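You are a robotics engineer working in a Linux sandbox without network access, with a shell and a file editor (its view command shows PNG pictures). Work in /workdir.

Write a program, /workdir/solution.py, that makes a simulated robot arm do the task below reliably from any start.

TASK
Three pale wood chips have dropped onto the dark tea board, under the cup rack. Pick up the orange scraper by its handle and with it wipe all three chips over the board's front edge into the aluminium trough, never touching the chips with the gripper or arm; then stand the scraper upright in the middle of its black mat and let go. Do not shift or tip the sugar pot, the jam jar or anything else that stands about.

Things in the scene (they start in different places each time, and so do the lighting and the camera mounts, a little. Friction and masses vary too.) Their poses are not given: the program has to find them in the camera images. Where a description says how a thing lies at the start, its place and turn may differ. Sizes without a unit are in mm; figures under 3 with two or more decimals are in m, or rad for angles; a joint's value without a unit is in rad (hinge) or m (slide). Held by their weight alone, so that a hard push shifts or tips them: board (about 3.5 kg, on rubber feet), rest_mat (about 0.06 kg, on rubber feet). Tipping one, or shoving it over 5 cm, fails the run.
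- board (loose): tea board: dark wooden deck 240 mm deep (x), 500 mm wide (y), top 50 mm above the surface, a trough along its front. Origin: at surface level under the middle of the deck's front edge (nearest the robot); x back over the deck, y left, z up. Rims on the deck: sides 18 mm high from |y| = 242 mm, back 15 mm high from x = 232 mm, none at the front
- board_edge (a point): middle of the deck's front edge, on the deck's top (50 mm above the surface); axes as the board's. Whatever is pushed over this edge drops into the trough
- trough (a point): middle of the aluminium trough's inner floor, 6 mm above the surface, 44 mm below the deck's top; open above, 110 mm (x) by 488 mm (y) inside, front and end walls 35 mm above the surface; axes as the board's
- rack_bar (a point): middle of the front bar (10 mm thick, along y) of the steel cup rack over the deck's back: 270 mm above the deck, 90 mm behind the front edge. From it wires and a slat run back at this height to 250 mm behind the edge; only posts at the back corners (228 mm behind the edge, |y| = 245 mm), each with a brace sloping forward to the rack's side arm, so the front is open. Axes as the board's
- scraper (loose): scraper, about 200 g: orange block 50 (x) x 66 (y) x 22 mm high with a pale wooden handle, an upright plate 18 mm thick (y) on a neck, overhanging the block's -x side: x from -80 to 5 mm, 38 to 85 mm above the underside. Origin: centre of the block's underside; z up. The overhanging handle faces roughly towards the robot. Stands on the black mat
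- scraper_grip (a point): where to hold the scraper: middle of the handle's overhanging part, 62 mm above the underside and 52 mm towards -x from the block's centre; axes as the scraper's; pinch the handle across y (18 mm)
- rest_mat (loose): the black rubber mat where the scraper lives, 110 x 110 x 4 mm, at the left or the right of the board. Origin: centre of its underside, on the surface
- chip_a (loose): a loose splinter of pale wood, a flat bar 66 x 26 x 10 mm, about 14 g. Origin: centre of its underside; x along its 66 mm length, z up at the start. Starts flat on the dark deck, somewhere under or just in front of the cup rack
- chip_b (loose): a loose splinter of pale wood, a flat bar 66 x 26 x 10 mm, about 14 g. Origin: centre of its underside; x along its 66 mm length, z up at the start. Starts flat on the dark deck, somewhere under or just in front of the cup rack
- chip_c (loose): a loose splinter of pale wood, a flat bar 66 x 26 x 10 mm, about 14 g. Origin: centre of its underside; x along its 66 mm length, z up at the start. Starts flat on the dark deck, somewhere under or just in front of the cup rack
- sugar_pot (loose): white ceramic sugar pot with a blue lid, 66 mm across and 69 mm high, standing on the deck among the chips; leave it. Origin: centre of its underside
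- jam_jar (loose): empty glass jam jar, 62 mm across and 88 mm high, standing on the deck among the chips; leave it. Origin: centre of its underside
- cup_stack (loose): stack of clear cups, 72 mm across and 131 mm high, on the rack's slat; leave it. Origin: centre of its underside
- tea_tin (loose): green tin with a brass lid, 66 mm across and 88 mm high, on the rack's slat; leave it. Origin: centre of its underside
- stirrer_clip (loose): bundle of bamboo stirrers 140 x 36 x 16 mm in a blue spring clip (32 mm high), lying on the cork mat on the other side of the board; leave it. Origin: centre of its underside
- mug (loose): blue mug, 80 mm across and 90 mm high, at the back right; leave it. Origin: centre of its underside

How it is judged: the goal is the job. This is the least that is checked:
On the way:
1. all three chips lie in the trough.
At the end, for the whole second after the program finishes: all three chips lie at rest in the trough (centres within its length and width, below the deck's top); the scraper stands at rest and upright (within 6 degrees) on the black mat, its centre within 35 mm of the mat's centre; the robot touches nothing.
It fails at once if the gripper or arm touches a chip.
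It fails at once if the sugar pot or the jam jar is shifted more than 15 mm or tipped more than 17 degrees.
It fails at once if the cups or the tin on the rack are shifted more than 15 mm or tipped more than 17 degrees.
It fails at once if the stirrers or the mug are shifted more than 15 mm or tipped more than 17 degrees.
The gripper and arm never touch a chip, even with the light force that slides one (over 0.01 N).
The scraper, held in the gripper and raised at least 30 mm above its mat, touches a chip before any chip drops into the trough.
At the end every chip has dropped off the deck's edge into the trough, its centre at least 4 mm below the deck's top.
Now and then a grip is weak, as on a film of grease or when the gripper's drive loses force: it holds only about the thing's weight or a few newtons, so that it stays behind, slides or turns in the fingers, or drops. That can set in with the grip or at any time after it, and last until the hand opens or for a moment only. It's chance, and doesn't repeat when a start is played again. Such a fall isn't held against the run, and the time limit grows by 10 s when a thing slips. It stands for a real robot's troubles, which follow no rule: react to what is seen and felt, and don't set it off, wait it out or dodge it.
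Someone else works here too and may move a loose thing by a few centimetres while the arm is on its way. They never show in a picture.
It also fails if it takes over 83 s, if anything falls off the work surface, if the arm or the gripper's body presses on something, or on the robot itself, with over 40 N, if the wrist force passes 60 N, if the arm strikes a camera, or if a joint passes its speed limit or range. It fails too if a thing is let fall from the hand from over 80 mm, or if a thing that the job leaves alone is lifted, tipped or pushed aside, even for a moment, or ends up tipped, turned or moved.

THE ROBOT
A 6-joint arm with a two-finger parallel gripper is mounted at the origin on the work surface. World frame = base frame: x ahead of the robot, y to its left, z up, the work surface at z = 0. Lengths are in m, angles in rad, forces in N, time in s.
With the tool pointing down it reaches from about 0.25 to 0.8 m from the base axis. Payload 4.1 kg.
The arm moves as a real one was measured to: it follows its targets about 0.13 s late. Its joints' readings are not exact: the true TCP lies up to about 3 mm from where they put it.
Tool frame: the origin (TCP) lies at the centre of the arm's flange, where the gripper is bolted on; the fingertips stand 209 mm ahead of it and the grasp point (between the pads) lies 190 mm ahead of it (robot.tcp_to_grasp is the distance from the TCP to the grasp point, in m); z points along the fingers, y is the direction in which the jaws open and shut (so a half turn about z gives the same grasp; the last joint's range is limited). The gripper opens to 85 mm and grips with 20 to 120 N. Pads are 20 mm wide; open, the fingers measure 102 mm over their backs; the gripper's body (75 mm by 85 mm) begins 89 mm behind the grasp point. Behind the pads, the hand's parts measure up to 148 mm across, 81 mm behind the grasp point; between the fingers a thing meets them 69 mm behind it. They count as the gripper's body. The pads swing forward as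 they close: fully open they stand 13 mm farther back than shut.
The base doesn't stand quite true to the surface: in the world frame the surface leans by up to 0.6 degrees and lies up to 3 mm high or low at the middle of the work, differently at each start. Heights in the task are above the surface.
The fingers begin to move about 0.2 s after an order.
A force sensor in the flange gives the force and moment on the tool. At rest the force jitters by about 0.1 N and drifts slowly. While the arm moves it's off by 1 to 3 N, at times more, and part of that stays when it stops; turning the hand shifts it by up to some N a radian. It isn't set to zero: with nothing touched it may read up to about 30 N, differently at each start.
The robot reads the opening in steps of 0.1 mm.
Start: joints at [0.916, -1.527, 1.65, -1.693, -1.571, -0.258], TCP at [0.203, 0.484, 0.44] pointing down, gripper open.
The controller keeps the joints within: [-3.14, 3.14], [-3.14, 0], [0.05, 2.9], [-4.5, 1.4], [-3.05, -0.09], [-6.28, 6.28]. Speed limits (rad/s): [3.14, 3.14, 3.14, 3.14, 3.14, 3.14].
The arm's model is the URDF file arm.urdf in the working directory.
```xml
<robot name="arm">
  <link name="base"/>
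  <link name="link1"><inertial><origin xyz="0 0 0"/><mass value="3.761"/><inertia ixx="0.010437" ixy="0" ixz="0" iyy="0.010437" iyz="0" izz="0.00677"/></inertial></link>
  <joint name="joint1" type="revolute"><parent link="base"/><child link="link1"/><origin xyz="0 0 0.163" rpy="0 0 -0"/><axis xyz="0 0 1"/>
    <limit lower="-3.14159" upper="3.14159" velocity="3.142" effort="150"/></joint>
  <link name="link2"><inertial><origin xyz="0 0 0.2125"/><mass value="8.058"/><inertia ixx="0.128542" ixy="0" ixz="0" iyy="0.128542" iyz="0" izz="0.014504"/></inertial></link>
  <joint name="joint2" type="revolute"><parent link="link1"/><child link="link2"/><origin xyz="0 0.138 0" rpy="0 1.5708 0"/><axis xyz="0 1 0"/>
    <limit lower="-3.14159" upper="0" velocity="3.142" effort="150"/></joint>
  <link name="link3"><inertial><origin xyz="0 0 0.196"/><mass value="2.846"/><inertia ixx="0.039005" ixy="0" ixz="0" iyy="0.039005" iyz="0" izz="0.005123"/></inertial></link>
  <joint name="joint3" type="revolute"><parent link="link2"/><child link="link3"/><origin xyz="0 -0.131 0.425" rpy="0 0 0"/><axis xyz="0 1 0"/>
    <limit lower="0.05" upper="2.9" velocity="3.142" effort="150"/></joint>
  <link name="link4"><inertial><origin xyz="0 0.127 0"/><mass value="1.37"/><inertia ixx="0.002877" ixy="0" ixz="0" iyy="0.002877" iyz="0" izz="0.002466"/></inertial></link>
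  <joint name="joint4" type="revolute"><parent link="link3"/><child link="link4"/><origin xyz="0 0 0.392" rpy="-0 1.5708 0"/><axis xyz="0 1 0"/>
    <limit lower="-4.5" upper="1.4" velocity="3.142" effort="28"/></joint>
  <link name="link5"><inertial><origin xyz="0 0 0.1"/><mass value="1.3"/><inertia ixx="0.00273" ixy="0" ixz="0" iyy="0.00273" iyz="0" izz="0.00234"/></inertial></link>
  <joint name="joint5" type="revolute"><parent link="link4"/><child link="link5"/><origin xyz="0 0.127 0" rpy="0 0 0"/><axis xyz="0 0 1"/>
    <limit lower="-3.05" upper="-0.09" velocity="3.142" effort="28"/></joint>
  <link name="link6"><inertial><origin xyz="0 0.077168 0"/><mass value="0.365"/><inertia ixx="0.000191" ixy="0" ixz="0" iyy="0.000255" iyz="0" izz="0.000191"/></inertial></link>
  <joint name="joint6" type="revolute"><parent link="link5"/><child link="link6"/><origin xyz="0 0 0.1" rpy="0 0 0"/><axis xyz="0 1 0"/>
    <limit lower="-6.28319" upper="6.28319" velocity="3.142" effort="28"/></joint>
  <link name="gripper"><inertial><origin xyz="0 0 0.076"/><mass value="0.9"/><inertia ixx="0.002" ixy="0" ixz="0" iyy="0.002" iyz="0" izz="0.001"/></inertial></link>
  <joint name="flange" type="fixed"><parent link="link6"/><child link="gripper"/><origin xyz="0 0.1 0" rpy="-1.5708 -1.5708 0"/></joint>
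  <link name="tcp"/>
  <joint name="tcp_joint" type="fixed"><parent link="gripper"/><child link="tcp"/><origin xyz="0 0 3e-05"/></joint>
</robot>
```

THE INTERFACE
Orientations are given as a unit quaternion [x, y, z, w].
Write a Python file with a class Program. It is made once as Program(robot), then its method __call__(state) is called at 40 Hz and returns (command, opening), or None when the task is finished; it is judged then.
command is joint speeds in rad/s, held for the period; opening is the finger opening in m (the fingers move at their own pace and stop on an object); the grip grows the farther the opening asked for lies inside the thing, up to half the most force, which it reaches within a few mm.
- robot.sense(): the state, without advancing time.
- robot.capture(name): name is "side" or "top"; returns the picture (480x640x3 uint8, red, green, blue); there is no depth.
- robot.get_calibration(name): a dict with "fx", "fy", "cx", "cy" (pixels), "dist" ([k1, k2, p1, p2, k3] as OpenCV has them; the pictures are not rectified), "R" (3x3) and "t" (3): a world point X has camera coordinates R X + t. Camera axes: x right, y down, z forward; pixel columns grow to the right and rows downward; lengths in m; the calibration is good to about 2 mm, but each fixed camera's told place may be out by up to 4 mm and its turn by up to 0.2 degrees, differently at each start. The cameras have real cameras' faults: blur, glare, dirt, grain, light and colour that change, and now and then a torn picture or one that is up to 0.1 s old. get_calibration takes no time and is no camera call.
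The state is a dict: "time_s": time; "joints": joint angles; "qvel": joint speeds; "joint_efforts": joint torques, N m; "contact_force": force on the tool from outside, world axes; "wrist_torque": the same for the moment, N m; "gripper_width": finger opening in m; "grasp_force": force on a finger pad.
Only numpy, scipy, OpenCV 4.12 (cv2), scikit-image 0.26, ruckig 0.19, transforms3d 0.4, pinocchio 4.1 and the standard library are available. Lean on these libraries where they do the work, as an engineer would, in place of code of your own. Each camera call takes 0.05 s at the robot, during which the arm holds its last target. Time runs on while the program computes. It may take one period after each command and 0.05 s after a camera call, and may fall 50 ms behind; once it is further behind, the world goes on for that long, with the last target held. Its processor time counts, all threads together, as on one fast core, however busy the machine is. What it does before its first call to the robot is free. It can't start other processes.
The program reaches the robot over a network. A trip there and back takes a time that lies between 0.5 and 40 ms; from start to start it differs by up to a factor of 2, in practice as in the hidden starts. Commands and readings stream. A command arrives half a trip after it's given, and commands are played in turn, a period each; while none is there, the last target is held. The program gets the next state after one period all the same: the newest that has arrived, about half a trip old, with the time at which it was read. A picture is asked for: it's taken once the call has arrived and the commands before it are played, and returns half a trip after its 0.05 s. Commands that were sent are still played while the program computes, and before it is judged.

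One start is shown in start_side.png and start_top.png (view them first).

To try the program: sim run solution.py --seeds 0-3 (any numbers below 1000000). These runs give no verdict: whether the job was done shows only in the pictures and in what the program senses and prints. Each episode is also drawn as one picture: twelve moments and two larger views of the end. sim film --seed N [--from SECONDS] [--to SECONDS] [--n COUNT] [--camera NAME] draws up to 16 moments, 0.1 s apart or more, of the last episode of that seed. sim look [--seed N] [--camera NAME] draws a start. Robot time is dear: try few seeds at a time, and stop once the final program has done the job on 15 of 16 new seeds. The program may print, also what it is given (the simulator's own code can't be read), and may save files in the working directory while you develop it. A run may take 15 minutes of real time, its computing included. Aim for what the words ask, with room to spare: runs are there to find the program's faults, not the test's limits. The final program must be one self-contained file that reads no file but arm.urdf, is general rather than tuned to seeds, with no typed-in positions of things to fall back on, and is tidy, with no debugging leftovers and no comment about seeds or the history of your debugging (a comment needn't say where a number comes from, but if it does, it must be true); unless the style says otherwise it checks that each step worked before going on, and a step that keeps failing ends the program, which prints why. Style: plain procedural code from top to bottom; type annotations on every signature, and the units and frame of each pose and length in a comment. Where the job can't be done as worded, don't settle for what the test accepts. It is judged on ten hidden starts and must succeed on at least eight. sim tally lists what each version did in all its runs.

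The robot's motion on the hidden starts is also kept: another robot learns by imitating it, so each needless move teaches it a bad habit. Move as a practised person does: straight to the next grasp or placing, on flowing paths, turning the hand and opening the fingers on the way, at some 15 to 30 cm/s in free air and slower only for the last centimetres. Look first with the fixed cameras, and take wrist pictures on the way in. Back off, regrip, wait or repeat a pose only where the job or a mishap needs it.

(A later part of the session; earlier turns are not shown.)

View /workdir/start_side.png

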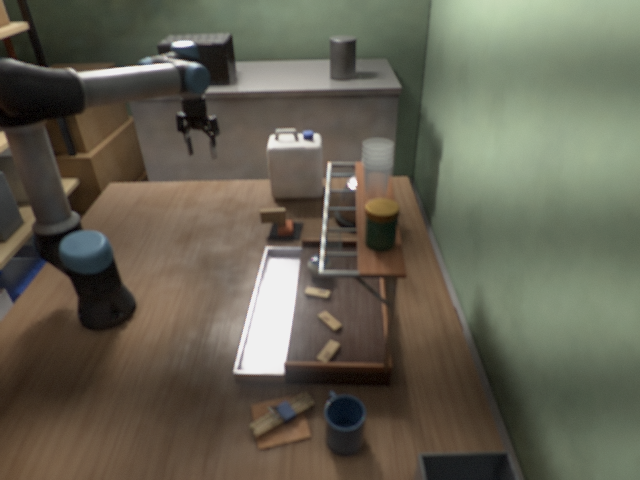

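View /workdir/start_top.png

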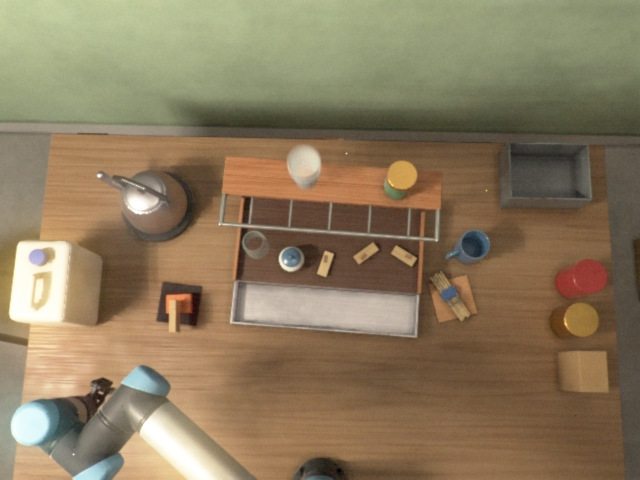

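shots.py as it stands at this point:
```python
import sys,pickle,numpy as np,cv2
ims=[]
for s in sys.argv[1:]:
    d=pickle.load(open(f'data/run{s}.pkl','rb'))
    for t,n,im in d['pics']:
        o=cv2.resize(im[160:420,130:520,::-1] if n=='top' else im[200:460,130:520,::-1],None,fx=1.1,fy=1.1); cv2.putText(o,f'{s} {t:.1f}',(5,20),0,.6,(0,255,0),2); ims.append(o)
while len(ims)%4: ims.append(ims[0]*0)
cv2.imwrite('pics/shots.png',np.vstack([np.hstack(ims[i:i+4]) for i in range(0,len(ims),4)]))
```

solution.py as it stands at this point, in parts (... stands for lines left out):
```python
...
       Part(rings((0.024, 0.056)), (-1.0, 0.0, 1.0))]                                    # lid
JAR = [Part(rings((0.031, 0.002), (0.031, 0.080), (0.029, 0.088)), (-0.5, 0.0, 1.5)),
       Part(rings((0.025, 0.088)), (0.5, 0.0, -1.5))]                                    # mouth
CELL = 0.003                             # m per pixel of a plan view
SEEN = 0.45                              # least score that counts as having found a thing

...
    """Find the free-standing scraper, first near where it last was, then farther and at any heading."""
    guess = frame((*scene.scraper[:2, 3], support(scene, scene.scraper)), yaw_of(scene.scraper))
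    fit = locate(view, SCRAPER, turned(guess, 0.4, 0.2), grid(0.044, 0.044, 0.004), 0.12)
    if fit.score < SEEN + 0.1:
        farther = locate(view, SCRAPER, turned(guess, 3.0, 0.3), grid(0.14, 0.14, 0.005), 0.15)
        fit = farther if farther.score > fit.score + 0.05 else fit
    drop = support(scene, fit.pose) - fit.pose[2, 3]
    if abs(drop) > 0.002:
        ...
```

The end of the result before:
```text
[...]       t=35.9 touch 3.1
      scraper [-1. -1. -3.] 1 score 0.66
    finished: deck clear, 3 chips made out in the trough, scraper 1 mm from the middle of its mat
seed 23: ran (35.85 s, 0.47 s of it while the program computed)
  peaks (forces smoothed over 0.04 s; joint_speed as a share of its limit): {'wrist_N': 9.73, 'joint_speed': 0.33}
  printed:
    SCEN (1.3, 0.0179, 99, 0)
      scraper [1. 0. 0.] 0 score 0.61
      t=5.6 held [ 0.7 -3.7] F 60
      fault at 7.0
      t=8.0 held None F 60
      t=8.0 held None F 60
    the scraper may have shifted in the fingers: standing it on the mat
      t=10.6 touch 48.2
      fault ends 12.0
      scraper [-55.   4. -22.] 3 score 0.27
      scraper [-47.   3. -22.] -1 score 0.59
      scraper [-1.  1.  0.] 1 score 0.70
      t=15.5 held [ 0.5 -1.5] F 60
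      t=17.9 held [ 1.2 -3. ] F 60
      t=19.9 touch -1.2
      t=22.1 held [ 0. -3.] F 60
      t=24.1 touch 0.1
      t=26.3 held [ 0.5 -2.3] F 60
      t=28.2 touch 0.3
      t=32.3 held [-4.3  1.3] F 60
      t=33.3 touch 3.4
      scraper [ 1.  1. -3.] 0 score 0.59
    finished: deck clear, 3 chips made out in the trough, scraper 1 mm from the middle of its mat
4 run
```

```bash
cd /workdir; python3 shots.py 20; cp pics/shots.png pics/shotsA.png; python3 shots.py 22;  cp $(ls -t pics/film_*_20.png | head -1) pics/last.png; python3 plot.py 20 22
```

View /workdir/pics/last.png

View /workdir/pics/shots.png

View /workdir/pics/plot.png

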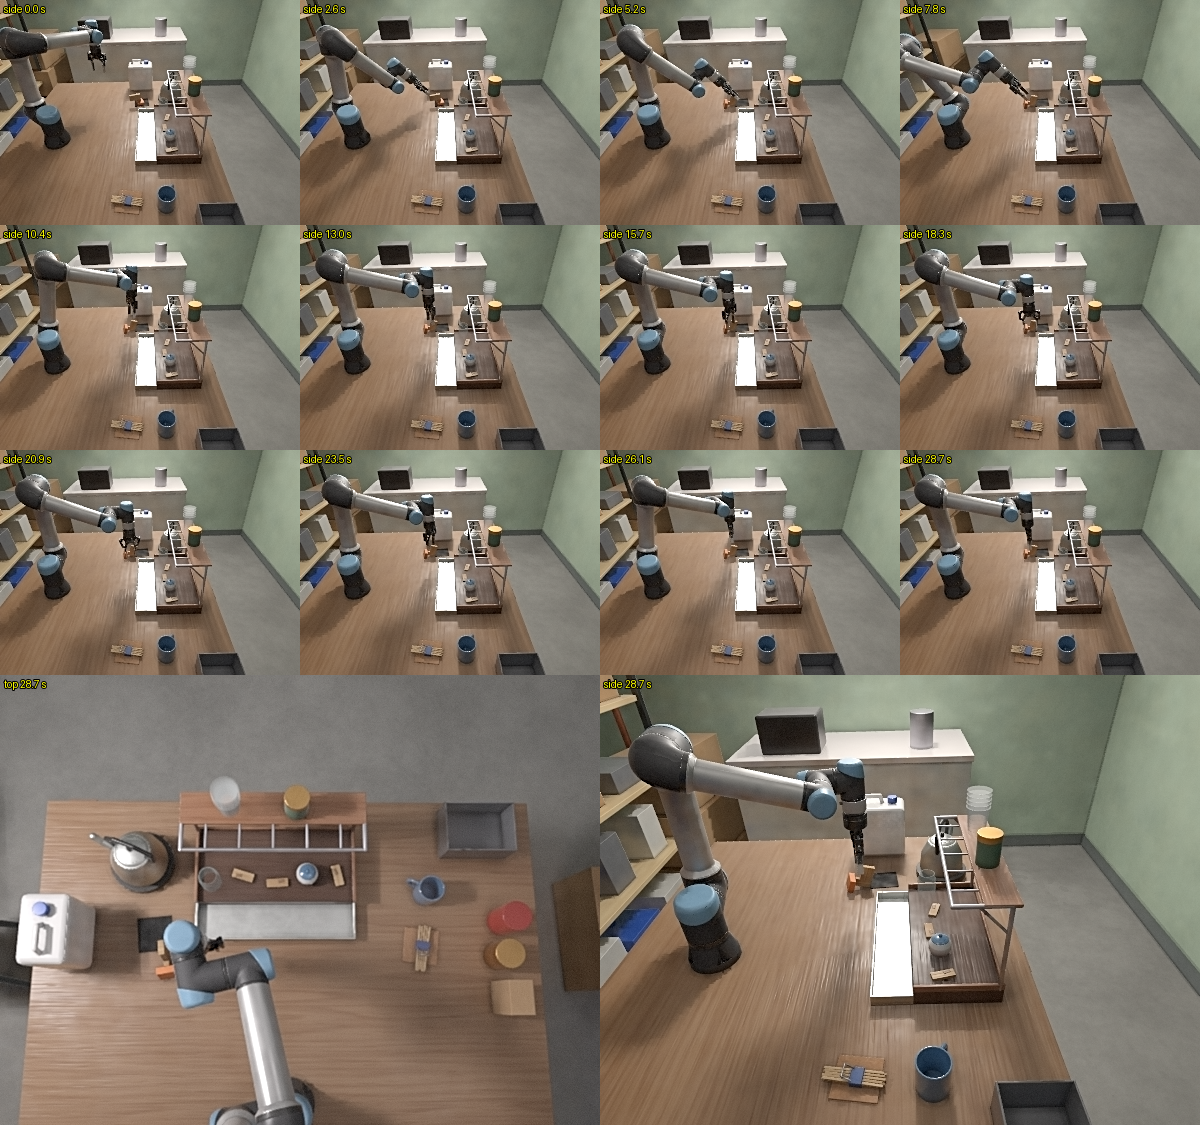

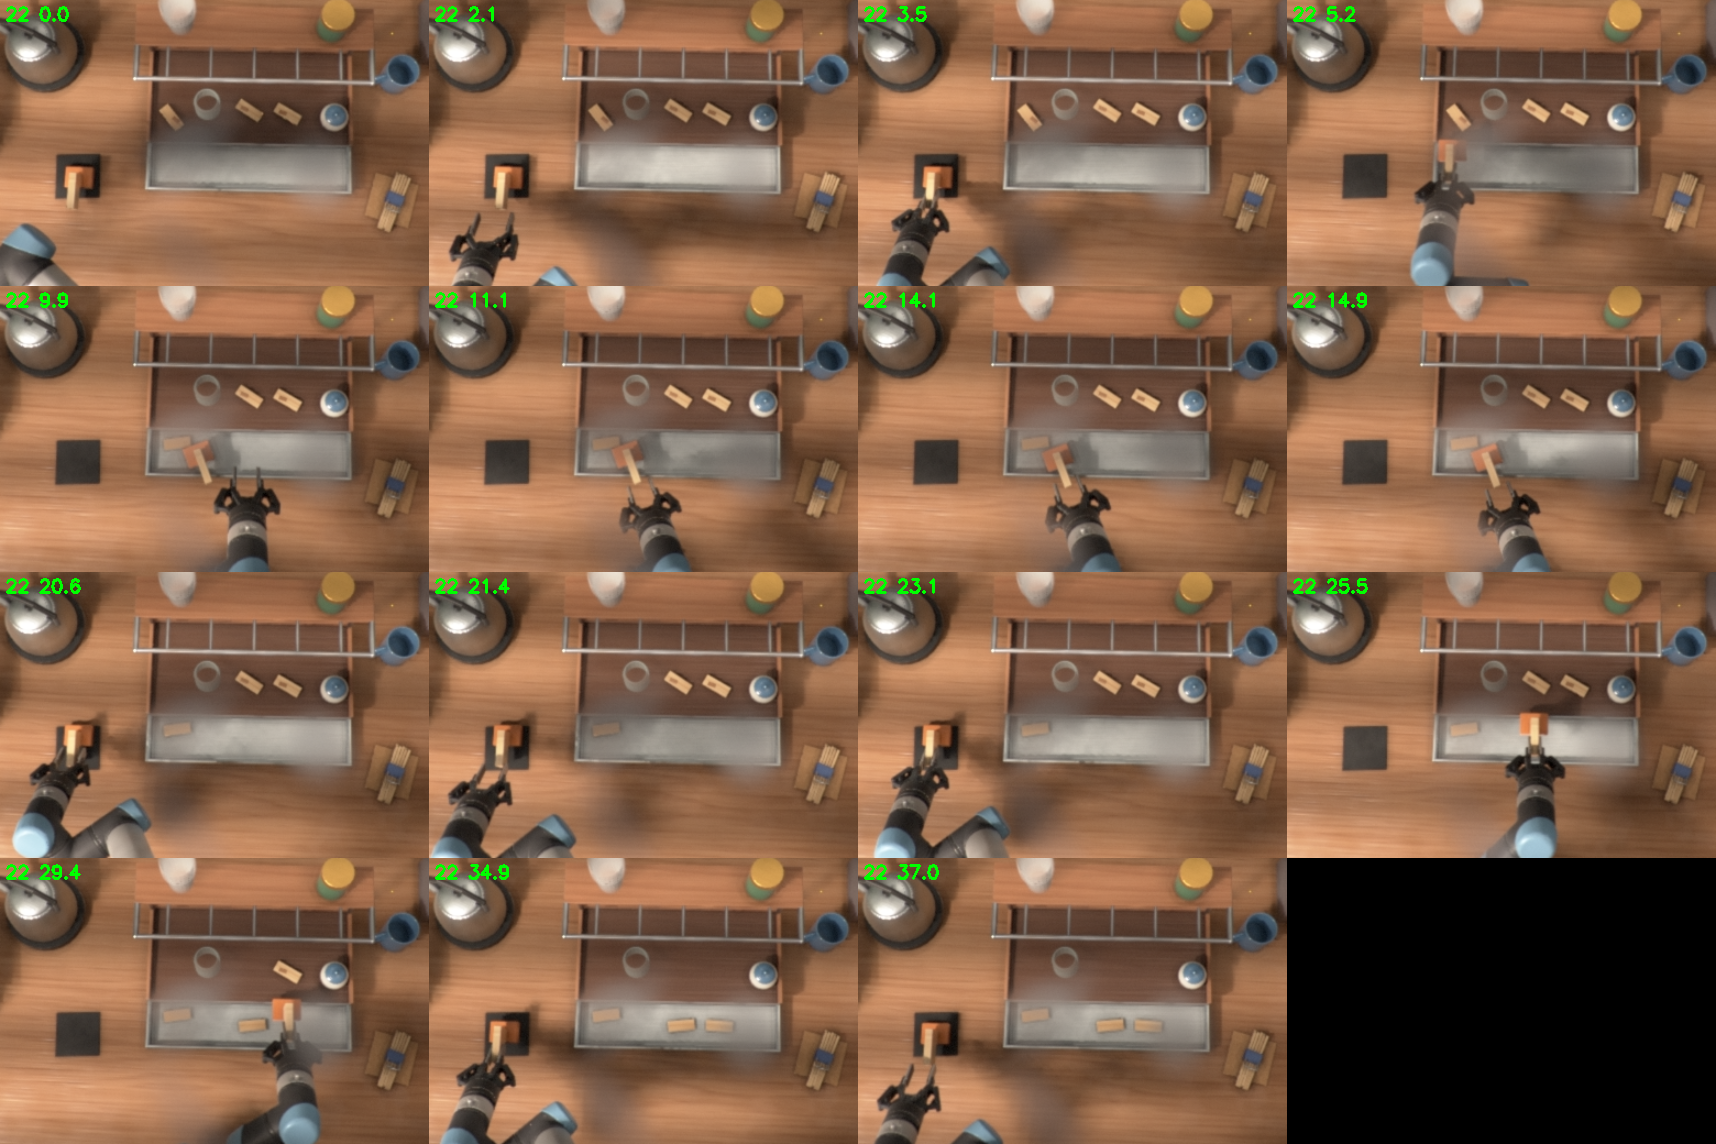

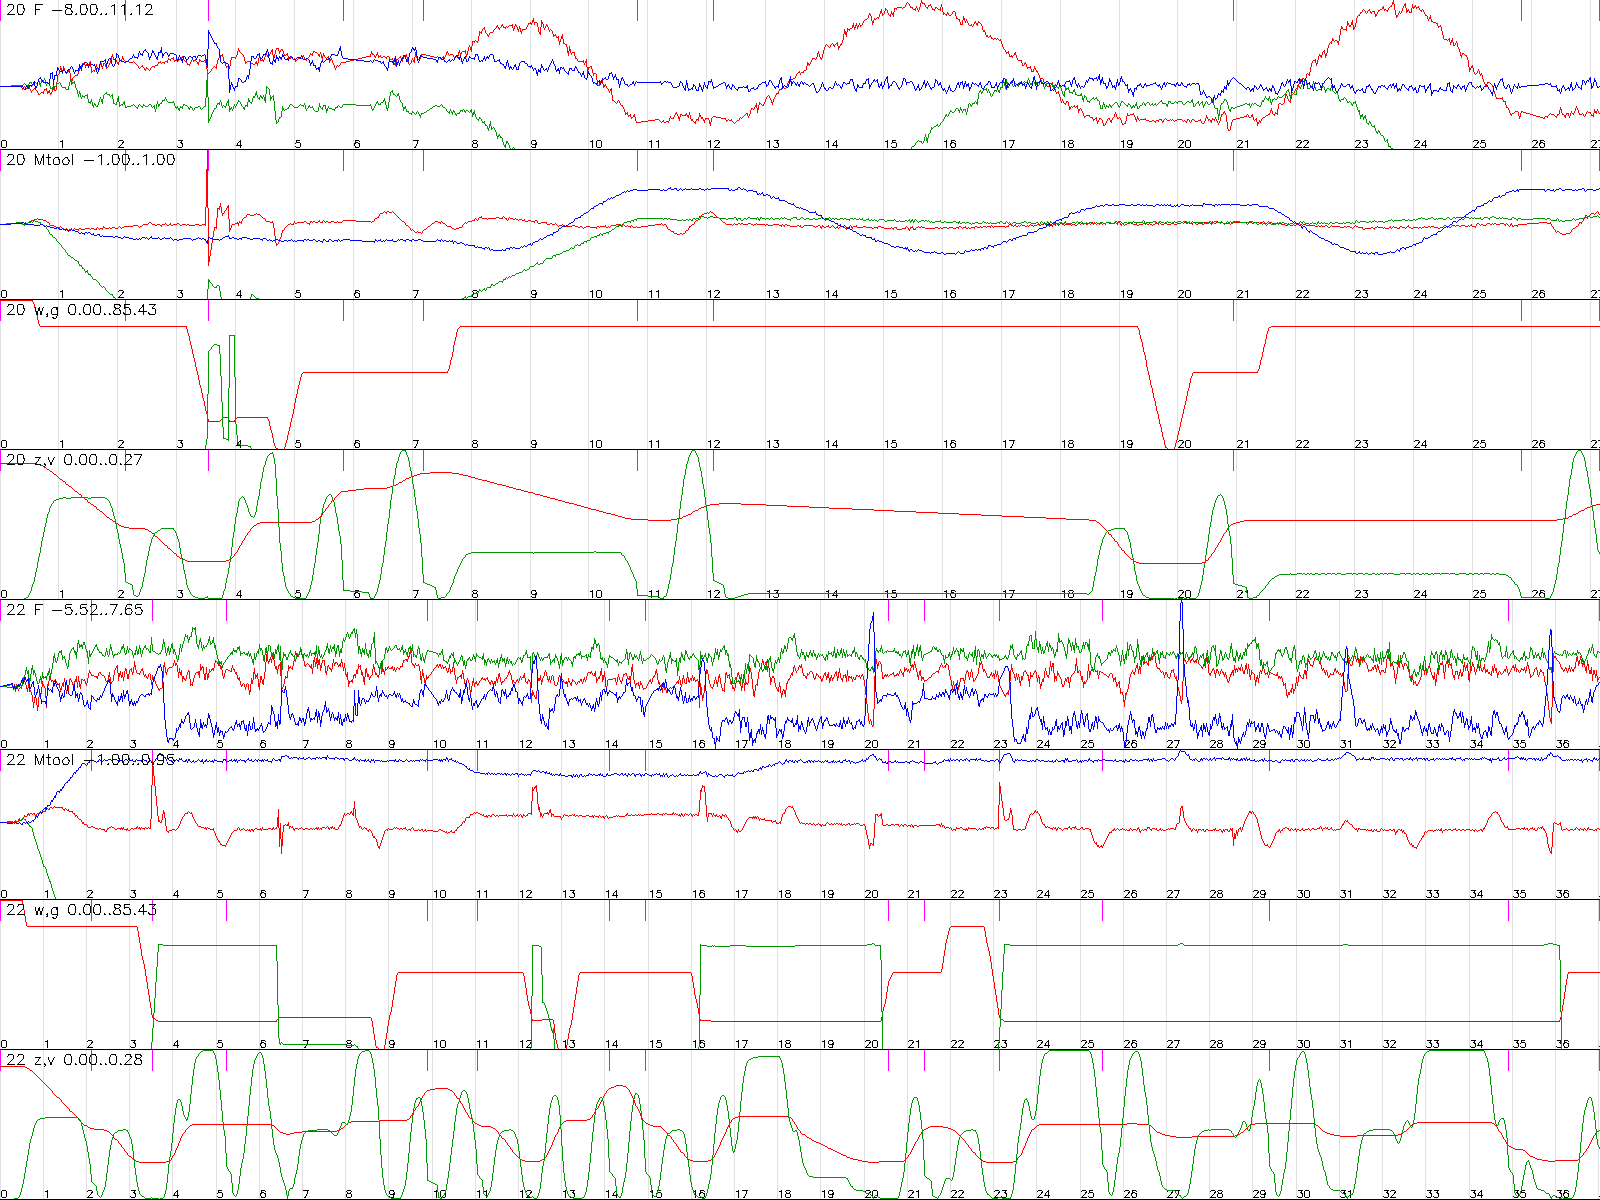

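```bash
cd /workdir; python3 - <<'E'
s=open('solution.py').read()
def rep(a,b):
    global s
    assert s.count(a)==1,a
    s=s.replace(a,b)
rep("    if fit.score < SEEN + 0.1:","    if fit.score < SURE:")
rep("farther if farther.score > fit.score + 0.05 else fit","farther if farther.score > SURE else fit")
rep("CELL = 0.003 ","SURE = 0.57                              # least score for a scraper found far from where it was expected\nCELL = 0.003 ")
open('solution.py','w').write(s)
E
sed -n '1,345p' solution.py; echo ......; sed -n '/^def pick_up/,$p' solution.py; awk 'length>120' solution.py; python3 -m pyflakes solution.py
```

```text
"""Wipe three chips off the tea board with the scraper, then stand the scraper on its mat.

The hand holds the scraper tilted, so that the wrist stays in front of the cup rack. Each chip gets
one stroke: in over the chip, down behind it until the deck is felt, and out over the front edge.
Things are found by fitting their known outlines to the top camera's picture.

Lengths are in m, angles in rad, forces in N, times in s. Frames:
  world  the robot's base frame: x ahead, y left, z up from the work surface.
  board  origin at surface level under the middle of the deck's front edge; x back, y left, z up.
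  own    a thing's own frame; origin at the centre of its underside, z up.
A "pose" is a 4x4 matrix. A "hand" is [x, y, z, yaw, tilt] in the world frame: the grasp point, the
heading of the fingers, and how far they lean forward from pointing straight down.
"""
from __future__ import annotations

import itertools
from dataclasses import dataclass, field
from typing import Any, Generator, NamedTuple, Optional, Sequence

import cv2
import numpy as np
import pinocchio as pin
import ruckig

Array = np.ndarray
Command = tuple[Array, float]            # joint speeds (rad/s) and finger opening (m)
Steps = Generator[Command, dict, Any]    # yields a command each period and is sent the next state

# The scene.
DECK_Z = 0.050           # m above the surface: top of the deck
TROUGH_Z = 0.006         # m above the surface: floor of the trough
MAT_Z = 0.004            # m above the surface: top of the mat
RIM_Y = 0.242            # m, board frame: inner face of the side rims
BACK_X = 0.232           # m, board frame: inner face of the back rim
TROUGH_X = -0.116        # m, board frame: outer face of the trough's front wall
BAR_XZ = (0.090, 0.320)  # m, board frame: the rack's front bar
BLOCK_X, BLOCK_Y = 0.025, 0.033          # m, scraper's own frame: half sizes of its block
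POT_RADIUS = 0.033       # m
JAR_RADIUS = 0.038       # m, with an allowance for the finger links, which pass close over its top
CHIP_COUNT = 3

# The robot and its motion.
PERIOD = 0.025           # s
REACH = (0.25, 0.80)     # m from the base axis
WRIST_BACK = 0.29        # m from the grasp point back to the wrist's centre
WRIST_ASIDE, WRIST_LINK = 0.134, 0.100   # m: that centre's offset from the arm's plane, and from joint 4's axis
SHOULDER_Z = 0.163       # m above the base
WRIST_ROOM = 0.17        # m between the axes of joints 2 and 4 that a grasp has to leave
SWING = 0.39             # m from the base axis at which the hand passes the base
ELBOW_FOLD = 2.80        # rad: beyond this the wrist comes close to the shoulder
GRIP = np.array([-0.052, 0.0, 0.065])    # m, scraper's own frame: where the handle is pinched
TILT = np.radians(40.0)  # rad: the hand's lean while wiping
STANDOFF = 0.08          # m back along the fingers from a grasp
CARRY_Z = DECK_Z + 0.026  # m above the surface: the carried scraper's underside, over chips and rims
HOVER = 0.025            # m between the mat and the scraper's underside for the last look
SKIM = 0.002             # m between the deck and the scraper's underside in a stroke
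WIDE, NARROW = 0.070, 0.044              # m: finger openings away from and among the things on the deck
FAST, BRISK, GENTLE, FEEL = 0.28, 0.20, 0.13, 0.015   # m/s
LOOSE = 0.0178           # m: finger opening at which the handle can pivot between the pads
HELD_WIDTH = (0.012, 0.022)              # m: finger openings that mean the handle is between the pads
FIRM = 35.0              # N on a pad
BUMP = 15.0              # N of sudden change at the wrist
MAX_PICKS, MAX_STROKES, MAX_LOOKS = 6, 8, 3


class Failure(Exception):
    """The job cannot go on."""


class BadGrip(Exception):
    """The scraper is lost, or is badly held while it stands on something: let go and take it again."""


class Bump(Exception):
    """The hand or the scraper ran into something."""


# ---------------------------------------------------------------- geometry

def frame(xyz: Sequence[float], yaw: float = 0.0, pitch: float = 0.0) -> Array:
    """Pose at xyz (m, parent frame), turned by yaw about z and then by pitch about its own y (rad)."""
    pose = np.eye(4)
    pose[:3, :3] = pin.rpy.rpyToMatrix(0.0, float(pitch), float(yaw))
    pose[:3, 3] = xyz
    return pose


def apply(pose: Array, points: Array) -> Array:
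    """Points (..., 3; m) given in a pose's own frame, expressed in its parent frame."""
    return points @ pose[:3, :3].T + pose[:3, 3]


def relative(base: Array, pose: Array) -> Array:
    """A world pose expressed in the frame of another world pose, base."""
    return np.linalg.inv(base) @ pose


def yaw_of(pose: Array) -> float:
    """Heading (rad) of a pose about its parent frame's z."""
    return float(np.arctan2(-pose[0, 1], pose[1, 1]))


def shifted(pose: Array, step: Sequence[float]) -> Array:
    """A world pose moved by step[:3] (m, world axes) and turned about the vertical by step[3] (rad)."""
    moved = frame((0, 0, 0), step[3]) @ pose
    moved[:3, 3] = pose[:3, 3] + step[:3]
    return moved


def box(x: Sequence[float], y: Sequence[float], z: Sequence[float]) -> Array:
    """Corners of a box, or of a flat face, from its extents (m, own frame)."""
    return np.array(list(itertools.product(x, y, z)))


def rings(*circles: tuple[float, float]) -> Array:
    """Points on level circles about z, each circle given as (radius, height) (m, own frame)."""
    turns = np.linspace(0.0, 2 * np.pi, 16, endpoint=False)
    return np.array([(radius * np.cos(a), radius * np.sin(a), z) for radius, z in circles for a in turns])


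# ---------------------------------------------------------------- fitting outlines to a picture

class Part(NamedTuple):
    """A convex part of a thing. In a model, later parts hide earlier ones."""
    corners: Array                       # m, own frame
    tint: tuple[float, float, float]     # mix of red, green and blue in which it outshines its surroundings


class View(NamedTuple):
    """A smoothed picture, its gradients along columns and rows, and its camera's calibration."""
    image: Array
    slopes: tuple[Array, ...]
    camera: dict[str, Any]


class Fit(NamedTuple):
    """Where a thing was found."""
    pose: Array                          # world frame
    score: float                         # about 0 for no outline there, towards 1 for a sharp one


Model = Sequence[Part]                   # all sizes below: m, own frame
BLUE = (0.0, 0.0, 1.0)
BOARD = [Part(box((TROUGH_X, -0.003), (-0.25, 0.25), (0.035,)), BLUE),                   # trough
         Part(box((0.085, 0.095), (-0.25, 0.25), (BAR_XZ[1],)), BLUE),                   # rack's bar
         *(Part(box((0.105, 0.160), (y - 0.004, y + 0.004), (BAR_XZ[1],)), BLUE)         # its arms and wires
           for y in (-0.245, -0.18, -0.09, 0.0, 0.09, 0.18, 0.245))]
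BLOCK = [Part(box((-BLOCK_X, BLOCK_X), (-BLOCK_Y, BLOCK_Y), (0.0, 0.022)), (1.0, -1.0, 0.0))]
SCRAPER = [*BLOCK,
           Part(box((-0.080, 0.005), (-0.009, 0.009), (0.038, 0.085)), (0.0, 0.6, 0.0)),  # handle
           Part(box((-0.080, 0.005), (-0.009, 0.009), (0.085,)), (0.0, 0.35, 0.15))]      # its top face
MAT = [Part(box((-0.055, 0.055), (-0.055, 0.055), (0.0, MAT_Z)), (-1.0, 0.0, 0.0))]
CHIP = [Part(box((-0.033, 0.033), (-0.013, 0.013), (0.010,)), (1.0, 0.5, -1.5))]
BRIGHT_CHIP = [Part(CHIP[0].corners, (0.0, 1.0, 0.0))]
POT = [Part(rings((0.033, 0.025), (0.033, 0.035)), BLUE),
       Part(rings((0.024, 0.056)), (-1.0, 0.0, 1.0))]                                    # lid
JAR = [Part(rings((0.031, 0.002), (0.031, 0.080), (0.029, 0.088)), (-0.5, 0.0, 1.5)),
       Part(rings((0.025, 0.088)), (0.5, 0.0, -1.5))]                                    # mouth
SURE = 0.57                              # least score for a scraper found far from where it was expected
CELL = 0.003                             # m per pixel of a plan view
SEEN = 0.45                              # least score that counts as having found a thing


def make_view(picture: Array, camera: dict[str, Any], blur: float = 0.8) -> View:
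    """Smooth a picture (blur in pixels) and take its gradients."""
    image = cv2.GaussianBlur(picture.astype(np.float32), (0, 0), blur)
    return View(image, tuple(cv2.Sobel(image, cv2.CV_32F, dx, 1 - dx, scale=0.125) for dx in (1, 0)), camera)


def look(robot: Any) -> View:
    """Take a picture with the top camera."""
    return make_view(robot.capture("top"), robot.get_calibration("top"))


def project(camera: dict[str, Any], points: Array) -> Array:
    """Pixels (..., 2) of points (..., 3; m, world frame). Much quicker than cv2.projectPoints for many."""
    seen = points @ np.transpose(camera["R"]) + camera["t"]
    x, y = seen[..., 0] / seen[..., 2], seen[..., 1] / seen[..., 2]
    k1, k2, p1, p2, k3 = camera["dist"]
    r2 = x * x + y * y
    gain = 1 + r2 * (k1 + r2 * (k2 + r2 * k3))
    u = x * gain + 2 * p1 * x * y + p2 * (r2 + 2 * x * x)
    v = y * gain + 2 * p2 * x * y + p1 * (r2 + 2 * y * y)
    return np.stack([camera["fx"] * u + camera["cx"], camera["fy"] * v + camera["cy"]], axis=-1)


def outline(camera: dict[str, Any], model: Model, pose: Array, count: int) -> tuple[Array, Array, Array]:
    """Up to count points (m, own frame) on the visible outlines of a model's parts at a world pose,
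    with their inward normals in the picture and their tints."""
    hulls = []
    for part in model:
        pixels = project(camera, apply(pose, part.corners)).astype(np.float32)
        order = cv2.convexHull(pixels, returnPoints=False).ravel()
        hulls.append((part.corners[order], pixels[order]))
    spacing = sum(cv2.arcLength(pixels, True) for _, pixels in hulls) / count
    points, normals, tints = [], [], []
    for i, (corners, pixels) in enumerate(hulls):
        sides = np.roll(pixels, -1, axis=0) - pixels
        lengths = np.linalg.norm(sides, axis=1) + 1e-9
        ends = np.cumsum(lengths)
        along = np.arange(spacing / 2, ends[-1], spacing)
        side = np.searchsorted(ends, along)
        share = (1 - (ends[side] - along) / lengths[side])[:, None]
        spots = (pixels[side] + share * sides[side]).tolist()
        visible = np.array([all(cv2.pointPolygonTest(hull, spot, True) < -1 for _, hull in hulls[i + 1:])
                            for spot in spots], dtype=bool)
        points.append((corners[side] + share * (np.roll(corners, -1, axis=0) - corners)[side])[visible])
        normals.append((sides[:, ::-1] * (-1, 1) / lengths[:, None])[side][visible])
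        tints.append(np.tile(model[i].tint, (visible.sum(), 1)))
    return np.vstack(points), np.vstack(normals), np.vstack(tints)


def grid(x: float, y: float, step: float, turn: float = 0.0) -> Array:
    """Level steps (see shifted) covering +-x and +-y (m, world axes) and +-turn (rad)."""
    xs, ys = (step * np.arange(-round(half / step), round(half / step) + 1) for half in (x, y))
    turns = np.linspace(-turn, turn, 7 if turn else 1)
    return np.stack(np.meshgrid(xs, ys, [0.0], turns), axis=-1).reshape(-1, 4)


def scan(view: View, model: Model, pose: Array, steps: Array, count: int, soft: float = 1.5) -> Fit:
    """Of the steps (see shifted) from a world pose, the one that best lays count outline points on edges.
    Edges much steeper than soft (grey levels per pixel) count by their direction alone, whatever the light."""
    points, normals, tints = outline(view.camera, model, pose, count)
    pixels = project(view.camera, apply(pose, points))
    rates = np.stack([project(view.camera, apply(shifted(pose, 1e-3 * unit), points)) - pixels
                      for unit in np.eye(4)]) / 1e-3
    u, v = (np.float32(pixels[:, k]) + np.float32(steps) @ np.float32(rates[..., k]) for k in (0, 1))
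    du, dv = (np.einsum("spc,pc->sp", cv2.remap(slope, u, v, cv2.INTER_LINEAR), np.float32(tints))
              for slope in view.slopes)
    rise = du * np.float32(normals[:, 0]) + dv * np.float32(normals[:, 1])
    scores = (rise / (np.sqrt(du * du + dv * dv) + soft)).mean(axis=1)
    return Fit(shifted(pose, steps[scores.argmax()]), float(scores.max()))


def score_of(fit: Fit) -> float:
    """Sort key for fits."""
    return fit.score


def refine(view: View, model: Model, pose: Array, turn: float) -> Fit:
    """Best fit within about 10 mm and turn (rad) of a world pose."""
    count = 30 + 25 * len(model)
    for scale in (1.0, 0.6, 0.25):
        pose = scan(view, model, pose, scale * grid(0.006, 0.006, 0.002, turn), count, soft=6.0).pose
    return scan(view, model, pose, np.zeros((1, 4)), count)


def locate(view: View, model: Model, guesses: Sequence[Array], steps: Array, turn: float) -> Fit:
    """Best fit over the steps (see shifted) from any of the guessed world poses, refined by up to turn (rad)."""
    rough = sorted((scan(view, model, guess, steps, 20 + 12 * len(model)) for guess in guesses), key=score_of)
    return max((refine(view, model, fit.pose, turn) for fit in rough[-2:]), key=score_of)


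def turned(pose: Array, span: float, step: float) -> list[Array]:
    """Copies of a world pose turned about the vertical through +-span in steps (rad)."""
    return [shifted(pose, (0, 0, 0, step * k)) for k in range(-round(span / step), round(span / step) + 1)]


# ---------------------------------------------------------------- finding the things

@dataclass
class Scene:
    """Where the camera last saw things; all poses in the world frame."""
    board: Fit
    mat: Fit
    pot: Fit
    jar: Fit
    scraper: Array
    chips: list[Array]                   # those still on the deck


def plan_grid(view: View, board: Array, xs: tuple[float, float], z: float) -> tuple[Array, Array]:
    """A level grid between the rims, over xs at height z: its points (m, board frame; rows along x)
    and their pixels. board is a world pose."""
    axes = np.meshgrid(np.arange(*xs, CELL), np.arange(-0.234, 0.235, CELL), [z], indexing="ij")
    points = np.stack(axes, axis=-1)[:, :, 0]
    return points, np.float32(project(view.camera, apply(board, points)))


def chips_on_deck(view: View, board: Array, scraper: Optional[Array] = None) -> list[Array]:
    """World poses of the chips on the deck. board is a world pose; so is scraper, which is to be ignored."""
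    points, pixels = plan_grid(view, board, (-0.021, 0.23), DECK_Z + 0.010)
    plan = cv2.remap(view.image, pixels, None, cv2.INTER_LINEAR)
    layers = np.dstack([plan @ np.float32(CHIP[0].tint), plan[..., 1]])      # chips are yellower and brighter
    layers[points[..., 0] < 0.003, 1] = np.median(layers[..., 1])            # than the deck, unlike the trough
    layers = cv2.morphologyEx(layers, cv2.MORPH_CLOSE, np.ones((7, 1), np.uint8))     # bridges the rack's bar
    layers = cv2.morphologyEx(layers, cv2.MORPH_OPEN, np.ones((3, 3), np.uint8), borderValue=0)
    pale = cv2.morphologyEx(layers, cv2.MORPH_TOPHAT, np.ones((17, 17), np.uint8)).min(axis=2)
    if scraper is not None:
        cover = np.zeros(view.image.shape[:2], np.uint8)
        for part in SCRAPER:
            cv2.fillConvexPoly(cover, cv2.convexHull(np.int32(project(view.camera, apply(scraper, part.corners)))), 1)
        pale[cv2.remap(cv2.dilate(cover, np.ones((7, 7), np.uint8)), pixels, None, cv2.INTER_NEAREST) > 0] = 0
    chips = []
    for _ in range(2 * CHIP_COUNT):
        _, peak, _, (column, row) = cv2.minMaxLoc(cv2.GaussianBlur(pale, (0, 0), 3.0))
        if peak < 6 or len(chips) == CHIP_COUNT:
            break
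        blob = points[(np.linalg.norm(points - points[row, column], axis=-1) < 0.05) & (pale > 0.6 * peak)][:, :2]
        if len(blob) < 3:
            break
        length_axis = np.linalg.eigh(np.cov(blob.T))[1][:, 1]
        guess = frame((*blob.mean(axis=0), DECK_Z), np.arctan2(length_axis[1], length_axis[0]))
        fit = refine(view, CHIP, board @ guess, 0.25)
        local = np.abs(apply(relative(fit.pose, board), points))
        pale[(local[..., 0] < 0.039) & (local[..., 1] < 0.019)] = 0
        bright = scan(view, BRIGHT_CHIP, fit.pose, np.zeros((1, 4)), 50)
        needed = SEEN if peak > 20 else 0.6                  # a faint blob has to show a fuller outline
        if (fit.score + bright.score) / 2 > needed and relative(board, fit.pose)[0, 3] > -0.005:
            chips.append(fit.pose)
    return chips


def count_in_trough(view: View, board: Array) -> int:
    """How many chips can be made out in the trough, flat or on edge; board is a world pose."""
    _, pixels = plan_grid(view, board, (-0.1, 0.0), TROUGH_Z + 0.010)
    yellow = cv2.remap(view.image, pixels, None, cv2.INTER_LINEAR) @ np.float32(CHIP[0].tint)
    yellow -= np.median(yellow)
    _, _, stats, _ = cv2.connectedComponentsWithStats(np.uint8(yellow > max(0.45 * yellow.max(), 25.0)))
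    faces = stats[1:, cv2.CC_STAT_AREA] * CELL ** 2 / (0.066 * 0.026)        # blob areas, in chip faces
    return int(np.maximum(np.round(faces[faces > 0.2]), 1).sum())


def find_standing(view: View, board: Array, model: Model, taken: Sequence[Array]) -> Fit:
    """Find a round thing on the deck, away from other things; board and taken are world poses."""
    fits = []
    for y in (-0.16, 0.0, 0.16):         # m, board frame: a third of the deck at a time, as perspective differs
        guess, steps = board @ frame((0.11, y, DECK_Z)), grid(0.09, 0.08, 0.004)
        for other in taken:
            steps = steps[np.linalg.norm(guess[:2, 3] + steps[:, :2] - other[:2, 3], axis=1) > 0.04]
        fits.append(locate(view, model, [guess], steps, 0.0))
    return max(fits, key=score_of)


def survey(robot: Any) -> Scene:
    """Find everything from scratch."""
    for _ in range(MAX_LOOKS):
        view = look(robot)
        ahead = turned(frame((np.mean(REACH), 0.0, 0.0)), 0.26, 0.043)
        rough = locate(make_view(view.image, view.camera, 1.5), BOARD, ahead, grid(0.2, 0.18, 0.01), 0.03)
        board = refine(view, BOARD, rough.pose, 0.01)
        chips = chips_on_deck(view, board.pose)
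        pot = find_standing(view, board.pose, POT, chips)
        jar = find_standing(view, board.pose, JAR, [*chips, pot.pose])
        pairs = []
......
def pick_up(arm: Arm, scene: Scene) -> Steps:
    """Grip the scraper's handle and check the grip."""
    legs = []
    if not around_handle(arm, scene):
        yield from approach(arm, scene)
        legs.append(Leg(stood_off(grasp_for(arm, scene)), BRISK, 0.008))
    grasp = grasp_for(arm, scene)
    hands = path(arm.hand, [*legs, Leg(grasp, GENTLE)])
    yield from follow(arm, hands[:-6])
    arm.opening = 0.0                    # ordered early, as the fingers start late
    yield from follow(arm, hands[-6:])
    gripping = 0
    for _ in range(round(1.2 / PERIOD)):
        yield from tick(arm, grasp)
        gripping += is_firm(arm)
        if gripping == 4:
            break
    if not is_firm(arm):
        raise BadGrip("the grip is weak" if holds(arm) else "the fingers missed the handle")

    if grasp[4] == TILT:                 # the fingers have centred the handle, which shows the camera's error
        offset = held_offset(look(arm.robot), arm, 0.018)
        if offset is None or abs(offset @ heading_of(grasp)) > 0.014:
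            raise BadGrip("the handle is not held in its middle")
        arm.lead = float(offset @ heading_of(grasp))
        arm.bias = arm.bias + offset - arm.lead * heading_of(grasp)


def still_square(arm: Arm, view: View) -> bool:
    """Whether the scraper still sits in the fingers as last seen. Turning or sliding in them shows as a
    shift along the heading; a picture that puts this in doubt is checked with another."""
    for attempt in range(2):
        offset = held_offset(look(arm.robot) if attempt else view, arm, 0.021)
        if offset is not None and abs(offset @ heading_of(arm.hand)) < 0.007:
            arm.lead += float(offset @ heading_of(arm.hand))
            return is_firm(arm) and abs(arm.lead) < 0.018
    return False


def way_out(arm: Arm, scene: Scene, start: Array, height: float) -> list[Leg]:
    """Legs that lift the scraper from a hand to height (m above the surface) and draw it into the aisle."""
    source = relative(scene.board.pose, scraper_at(arm, start))
    over_board = abs(source[1, 3]) < 0.3
    legs = [Leg(raised(start, height - source[2, 3]), BRISK, 0.012 if over_board else 0.035)]
    depth = source[0, 3] - aisle_x(scene)                    # m
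    if depth > 0.005:
        slant = np.tan(np.clip(yaw_of(source), -0.8, 0.8)) if over_board else 0.0
        back = scene.board.pose[:3, :3] @ (-depth, -depth * slant, 0.0)
        legs.append(Leg(legs[0].goal + (*back, 0, 0), BRISK, 0.012 if over_board else 0.03))
    return legs


def route(arm: Arm, scene: Scene, start: Array, goal: Array, height: float) -> list[Leg]:
    """Legs that take the scraper from one hand, along the aisle, to height (m above the surface) over another."""
    legs = way_out(arm, scene, start, height)
    target = relative(scene.board.pose, scraper_at(arm, goal))
    above = raised(goal, height - target[2, 3])
    depth = target[0, 3] - aisle_x(scene)                    # m
    if depth > 0.005:
        legs.append(Leg(above - (*(depth * scene.board.pose[:3, 0]), 0, 0), FAST, 0.03))
    return [*legs, Leg(above, FAST, 0.03)]


def rest_hand(arm: Arm, scene: Scene, ahead: float = 0.0) -> Array:
    """The hand that stands the scraper in the middle of the mat, or ahead (m, along its heading) of that."""
    rest = frame(scene.mat.pose[:3, 3] + (0, 0, MAT_Z), yaw_of(scene.board.pose)) @ frame((ahead, 0, 0))
    return hand_for(arm, rest, arm.hand[4])


def way_to_mat(arm: Arm, scene: Scene, start: Array, rest: Array, height: float, hover: float) -> list[Leg]:
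    """Legs from a hand to hover (m) above the hand rest; from afar the way is at height (m above the surface)."""
    above = raised(rest, hover)
    if np.linalg.norm(rest[:2] - start[:2]) > 0.07:
        return [*route(arm, scene, start, rest, height), Leg(above, BRISK, 0.004)]
    return [Leg(raised(start, max(above[2] - start[2], 0.0)), BRISK, 0.01), Leg(above, BRISK, 0.004)]


def wipe(arm: Arm, scene: Scene) -> Steps:
    """Wipe chip after chip, looking before each stroke, and bring the scraper over its mat.
    Returns True there once the deck is seen to be clear, or False at once if the scraper has shifted."""
    legs: list[Leg] = []                 # the last stroke, played together with the way on so that they flow
    low = arm.hand[2] + 0.02
    level = 0.0                          # m: how much higher than expected the deck was last felt
    scene.scraper = scraper_at(arm, arm.hand)
    for _ in range(MAX_STROKES):
        start = legs[-1].goal if legs else arm.hand
        on_deck = support(scene, scene.scraper) == DECK_Z
        to_mat = not scene.chips and not on_deck
        if on_deck:                      # taken up again there, where it may hide a chip
            legs += way_out(arm, scene, start, CARRY_Z)
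        elif to_mat:
            legs += way_to_mat(arm, scene, start, rest_hand(arm, scene), CARRY_Z + level, HOVER)
        else:
            legs += route(arm, scene, start, hand_for(arm, next_stroke(scene)[1].mouth, TILT), CARRY_Z + level)
        if not (yield from carry(arm, legs, low)):
            return False

        view = look(arm.robot)
        scene.scraper = scraper_at(arm, arm.hand)
        if not still_square(arm, view):
            return False
        update(view, scene)
        legs, low = [], -np.inf
        if to_mat and not scene.chips:
            return True
        if to_mat or not scene.chips:
            continue

        chip, stroke = next_stroke(scene)
        mouth, start, end = (raised(hand_for(arm, pose, TILT), level) for pose in stroke)
        clear = CARRY_Z - DECK_Z
        touch = yield from touch_down(arm, [Leg(raised(mouth, clear), BRISK, 0.004),
                                            Leg(raised(start, clear), FAST, 0.02)], start)
        if touch is None or not is_firm(arm):
            raise BadGrip("the scraper gave way in the fingers on the deck")
        rise = touch[2] - start[2]
        legs = [Leg(raised(touch, SKIM), GENTLE, 0.002), Leg(raised(end, rise + SKIM), GENTLE, 0.012),
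                Leg(raised(mouth, clear), BRISK, 0.025)]
        low = touch[2] + SKIM + 0.002
        level = float(np.clip(level + rise, -0.006, 0.006))
        scene.chips = [other for other in scene.chips if other is not chip]
        scene.scraper = stroke.mouth
    raise Failure("chips are still on the deck after every stroke allowed")


def lay_down(arm: Arm, rise: float) -> Steps:
    """Level a scraper that has touched down nose first, rise (m) early: ease the grip and swing the
    handle back and down about the block's far edge."""
    spoke = np.hypot(BLOCK_X - GRIP[0], GRIP[2])             # m from that edge to the grasp point
    leans = np.linspace(np.arccos(min((GRIP[2] + rise) / spoke, 1.0)), np.arccos((GRIP[2] + 0.006) / spoke), 4)
    edge = arm.hand[:3] + spoke * (np.sin(leans[0]) * heading_of(arm.hand) - (0, 0, np.cos(leans[0])))
    arc = [edge - spoke * (np.sin(lean) * heading_of(arm.hand) - (0, 0, np.cos(lean))) for lean in leans[1:]]
    arm.opening = LOOSE
    for _ in range(round(0.2 / PERIOD)):                     # the fingers start late
        yield from tick(arm, arm.hand)
    yield from follow(arm, path(arm.hand, [Leg(np.array([*point, *arm.hand[3:]]), 0.08, 0.006) for point in arc]))


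def put_back(arm: Arm, scene: Scene, square: bool) -> Steps:
    """Stand the scraper on its mat. If square, it is already over the mat and well held. If not, it may
    hang nose down, so it is carried higher and set down farther ahead."""
    rest = rest_hand(arm, scene, 0.0 if square else 0.03)
    legs = way_to_mat(arm, scene, arm.hand, rest, CARRY_Z + 0.015, HOVER if square else 0.05)
    touch = yield from touch_down(arm, legs, rest, GENTLE if square else 0.04)
    if touch is not None and touch[2] - rest[2] > 0.018:
        yield from lay_down(arm, touch[2] - rest[2])


def let_go(arm: Arm, scene: Scene) -> Steps:
    """Open the fingers until they are clear of the handle."""
    scene.scraper = scraper_at(arm, arm.hand)
    arm.opening, arm.lead = NARROW, 0.0
    for _ in range(round(1.5 / PERIOD)):
        yield from tick(arm, arm.hand)
        if arm.state["gripper_width"] > 0.035:
            return
    raise Failure("the fingers do not open")


def use_scraper(arm: Arm, scene: Scene) -> Steps:
    """Take the scraper, wipe for as long as it is well held, and stand it on its mat.
    Returns whether all that went without mishap."""
    try:
        yield from pick_up(arm, scene)
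    except Bump as bump:
        raise BadGrip("the fingers ran into something") from bump
    square = False
    if arm.hand[4] == TILT:              # a more upright grip only serves to bring it back to the mat
        try:
            square = yield from wipe(arm, scene)
        except Bump:
            print("the scraper ran into something")
        if not square:
            print("the scraper may have shifted in the fingers: standing it on the mat")
    yield from put_back(arm, scene, square)
    return square


def off_centre(scene: Scene) -> float:
    """Level distance (m) of the scraper from the middle of its mat."""
    return float(np.linalg.norm(scene.scraper[:2, 3] - scene.mat.pose[:2, 3]))


def job_done(scene: Scene) -> bool:
    """Whether the deck is clear and the scraper stands in the middle of its mat."""
    return not scene.chips and off_centre(scene) < 0.02


def can_regrip(arm: Arm, scene: Scene) -> bool:
    """Look whether the scraper is still needed and stands between the open fingers."""
    fit = find_scraper(look(arm.robot), scene)
    if fit.score < SEEN:
        return False
    scene.scraper = fit.pose
    return around_handle(arm, scene) and not job_done(scene)


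def run(robot: Any, model: pin.Model) -> Steps:
    """The whole job."""
    arm = connect(robot, model)
    scene = survey(robot)
    for _ in range(MAX_PICKS):
        smooth = False
        try:
            smooth = yield from use_scraper(arm, scene)
        except BadGrip as mishap:
            print(f"{mishap}: taking the scraper again")
        still_held = holds(arm)
        yield from let_go(arm, scene)
        if not smooth and still_held and can_regrip(arm, scene):
            continue
        yield from follow(arm, path(arm.hand, [Leg(stood_off(arm.hand), BRISK)]))
        view = yield from look_for_scraper(arm, scene)
        update(view, scene)
        if job_done(scene):
            print(f"finished: deck clear, {count_in_trough(view, scene.board.pose)} chips made out in the trough, "
                  f"scraper {1000 * off_centre(scene):.0f} mm from the middle of its mat")
            return
    raise Failure("the scraper has been taken as often as allowed")


class Program:
    """Plays the job one period at a time."""

    def __init__(self, robot: Any) -> None:
        cv2.setNumThreads(1)
        self.steps = run(robot, pin.buildModelFromUrdf("arm.urdf"))
        self.started = False

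    def __call__(self, state: dict[str, Any]) -> Optional[Command]:
        try:
            command = self.steps.send(state if self.started else None)
        except StopIteration:
            return None
        except (Failure, Bump) as reason:
            print(f"stopped at {state['time_s']:.1f} s: {reason}")
            return None
        self.started = True
        return command
```

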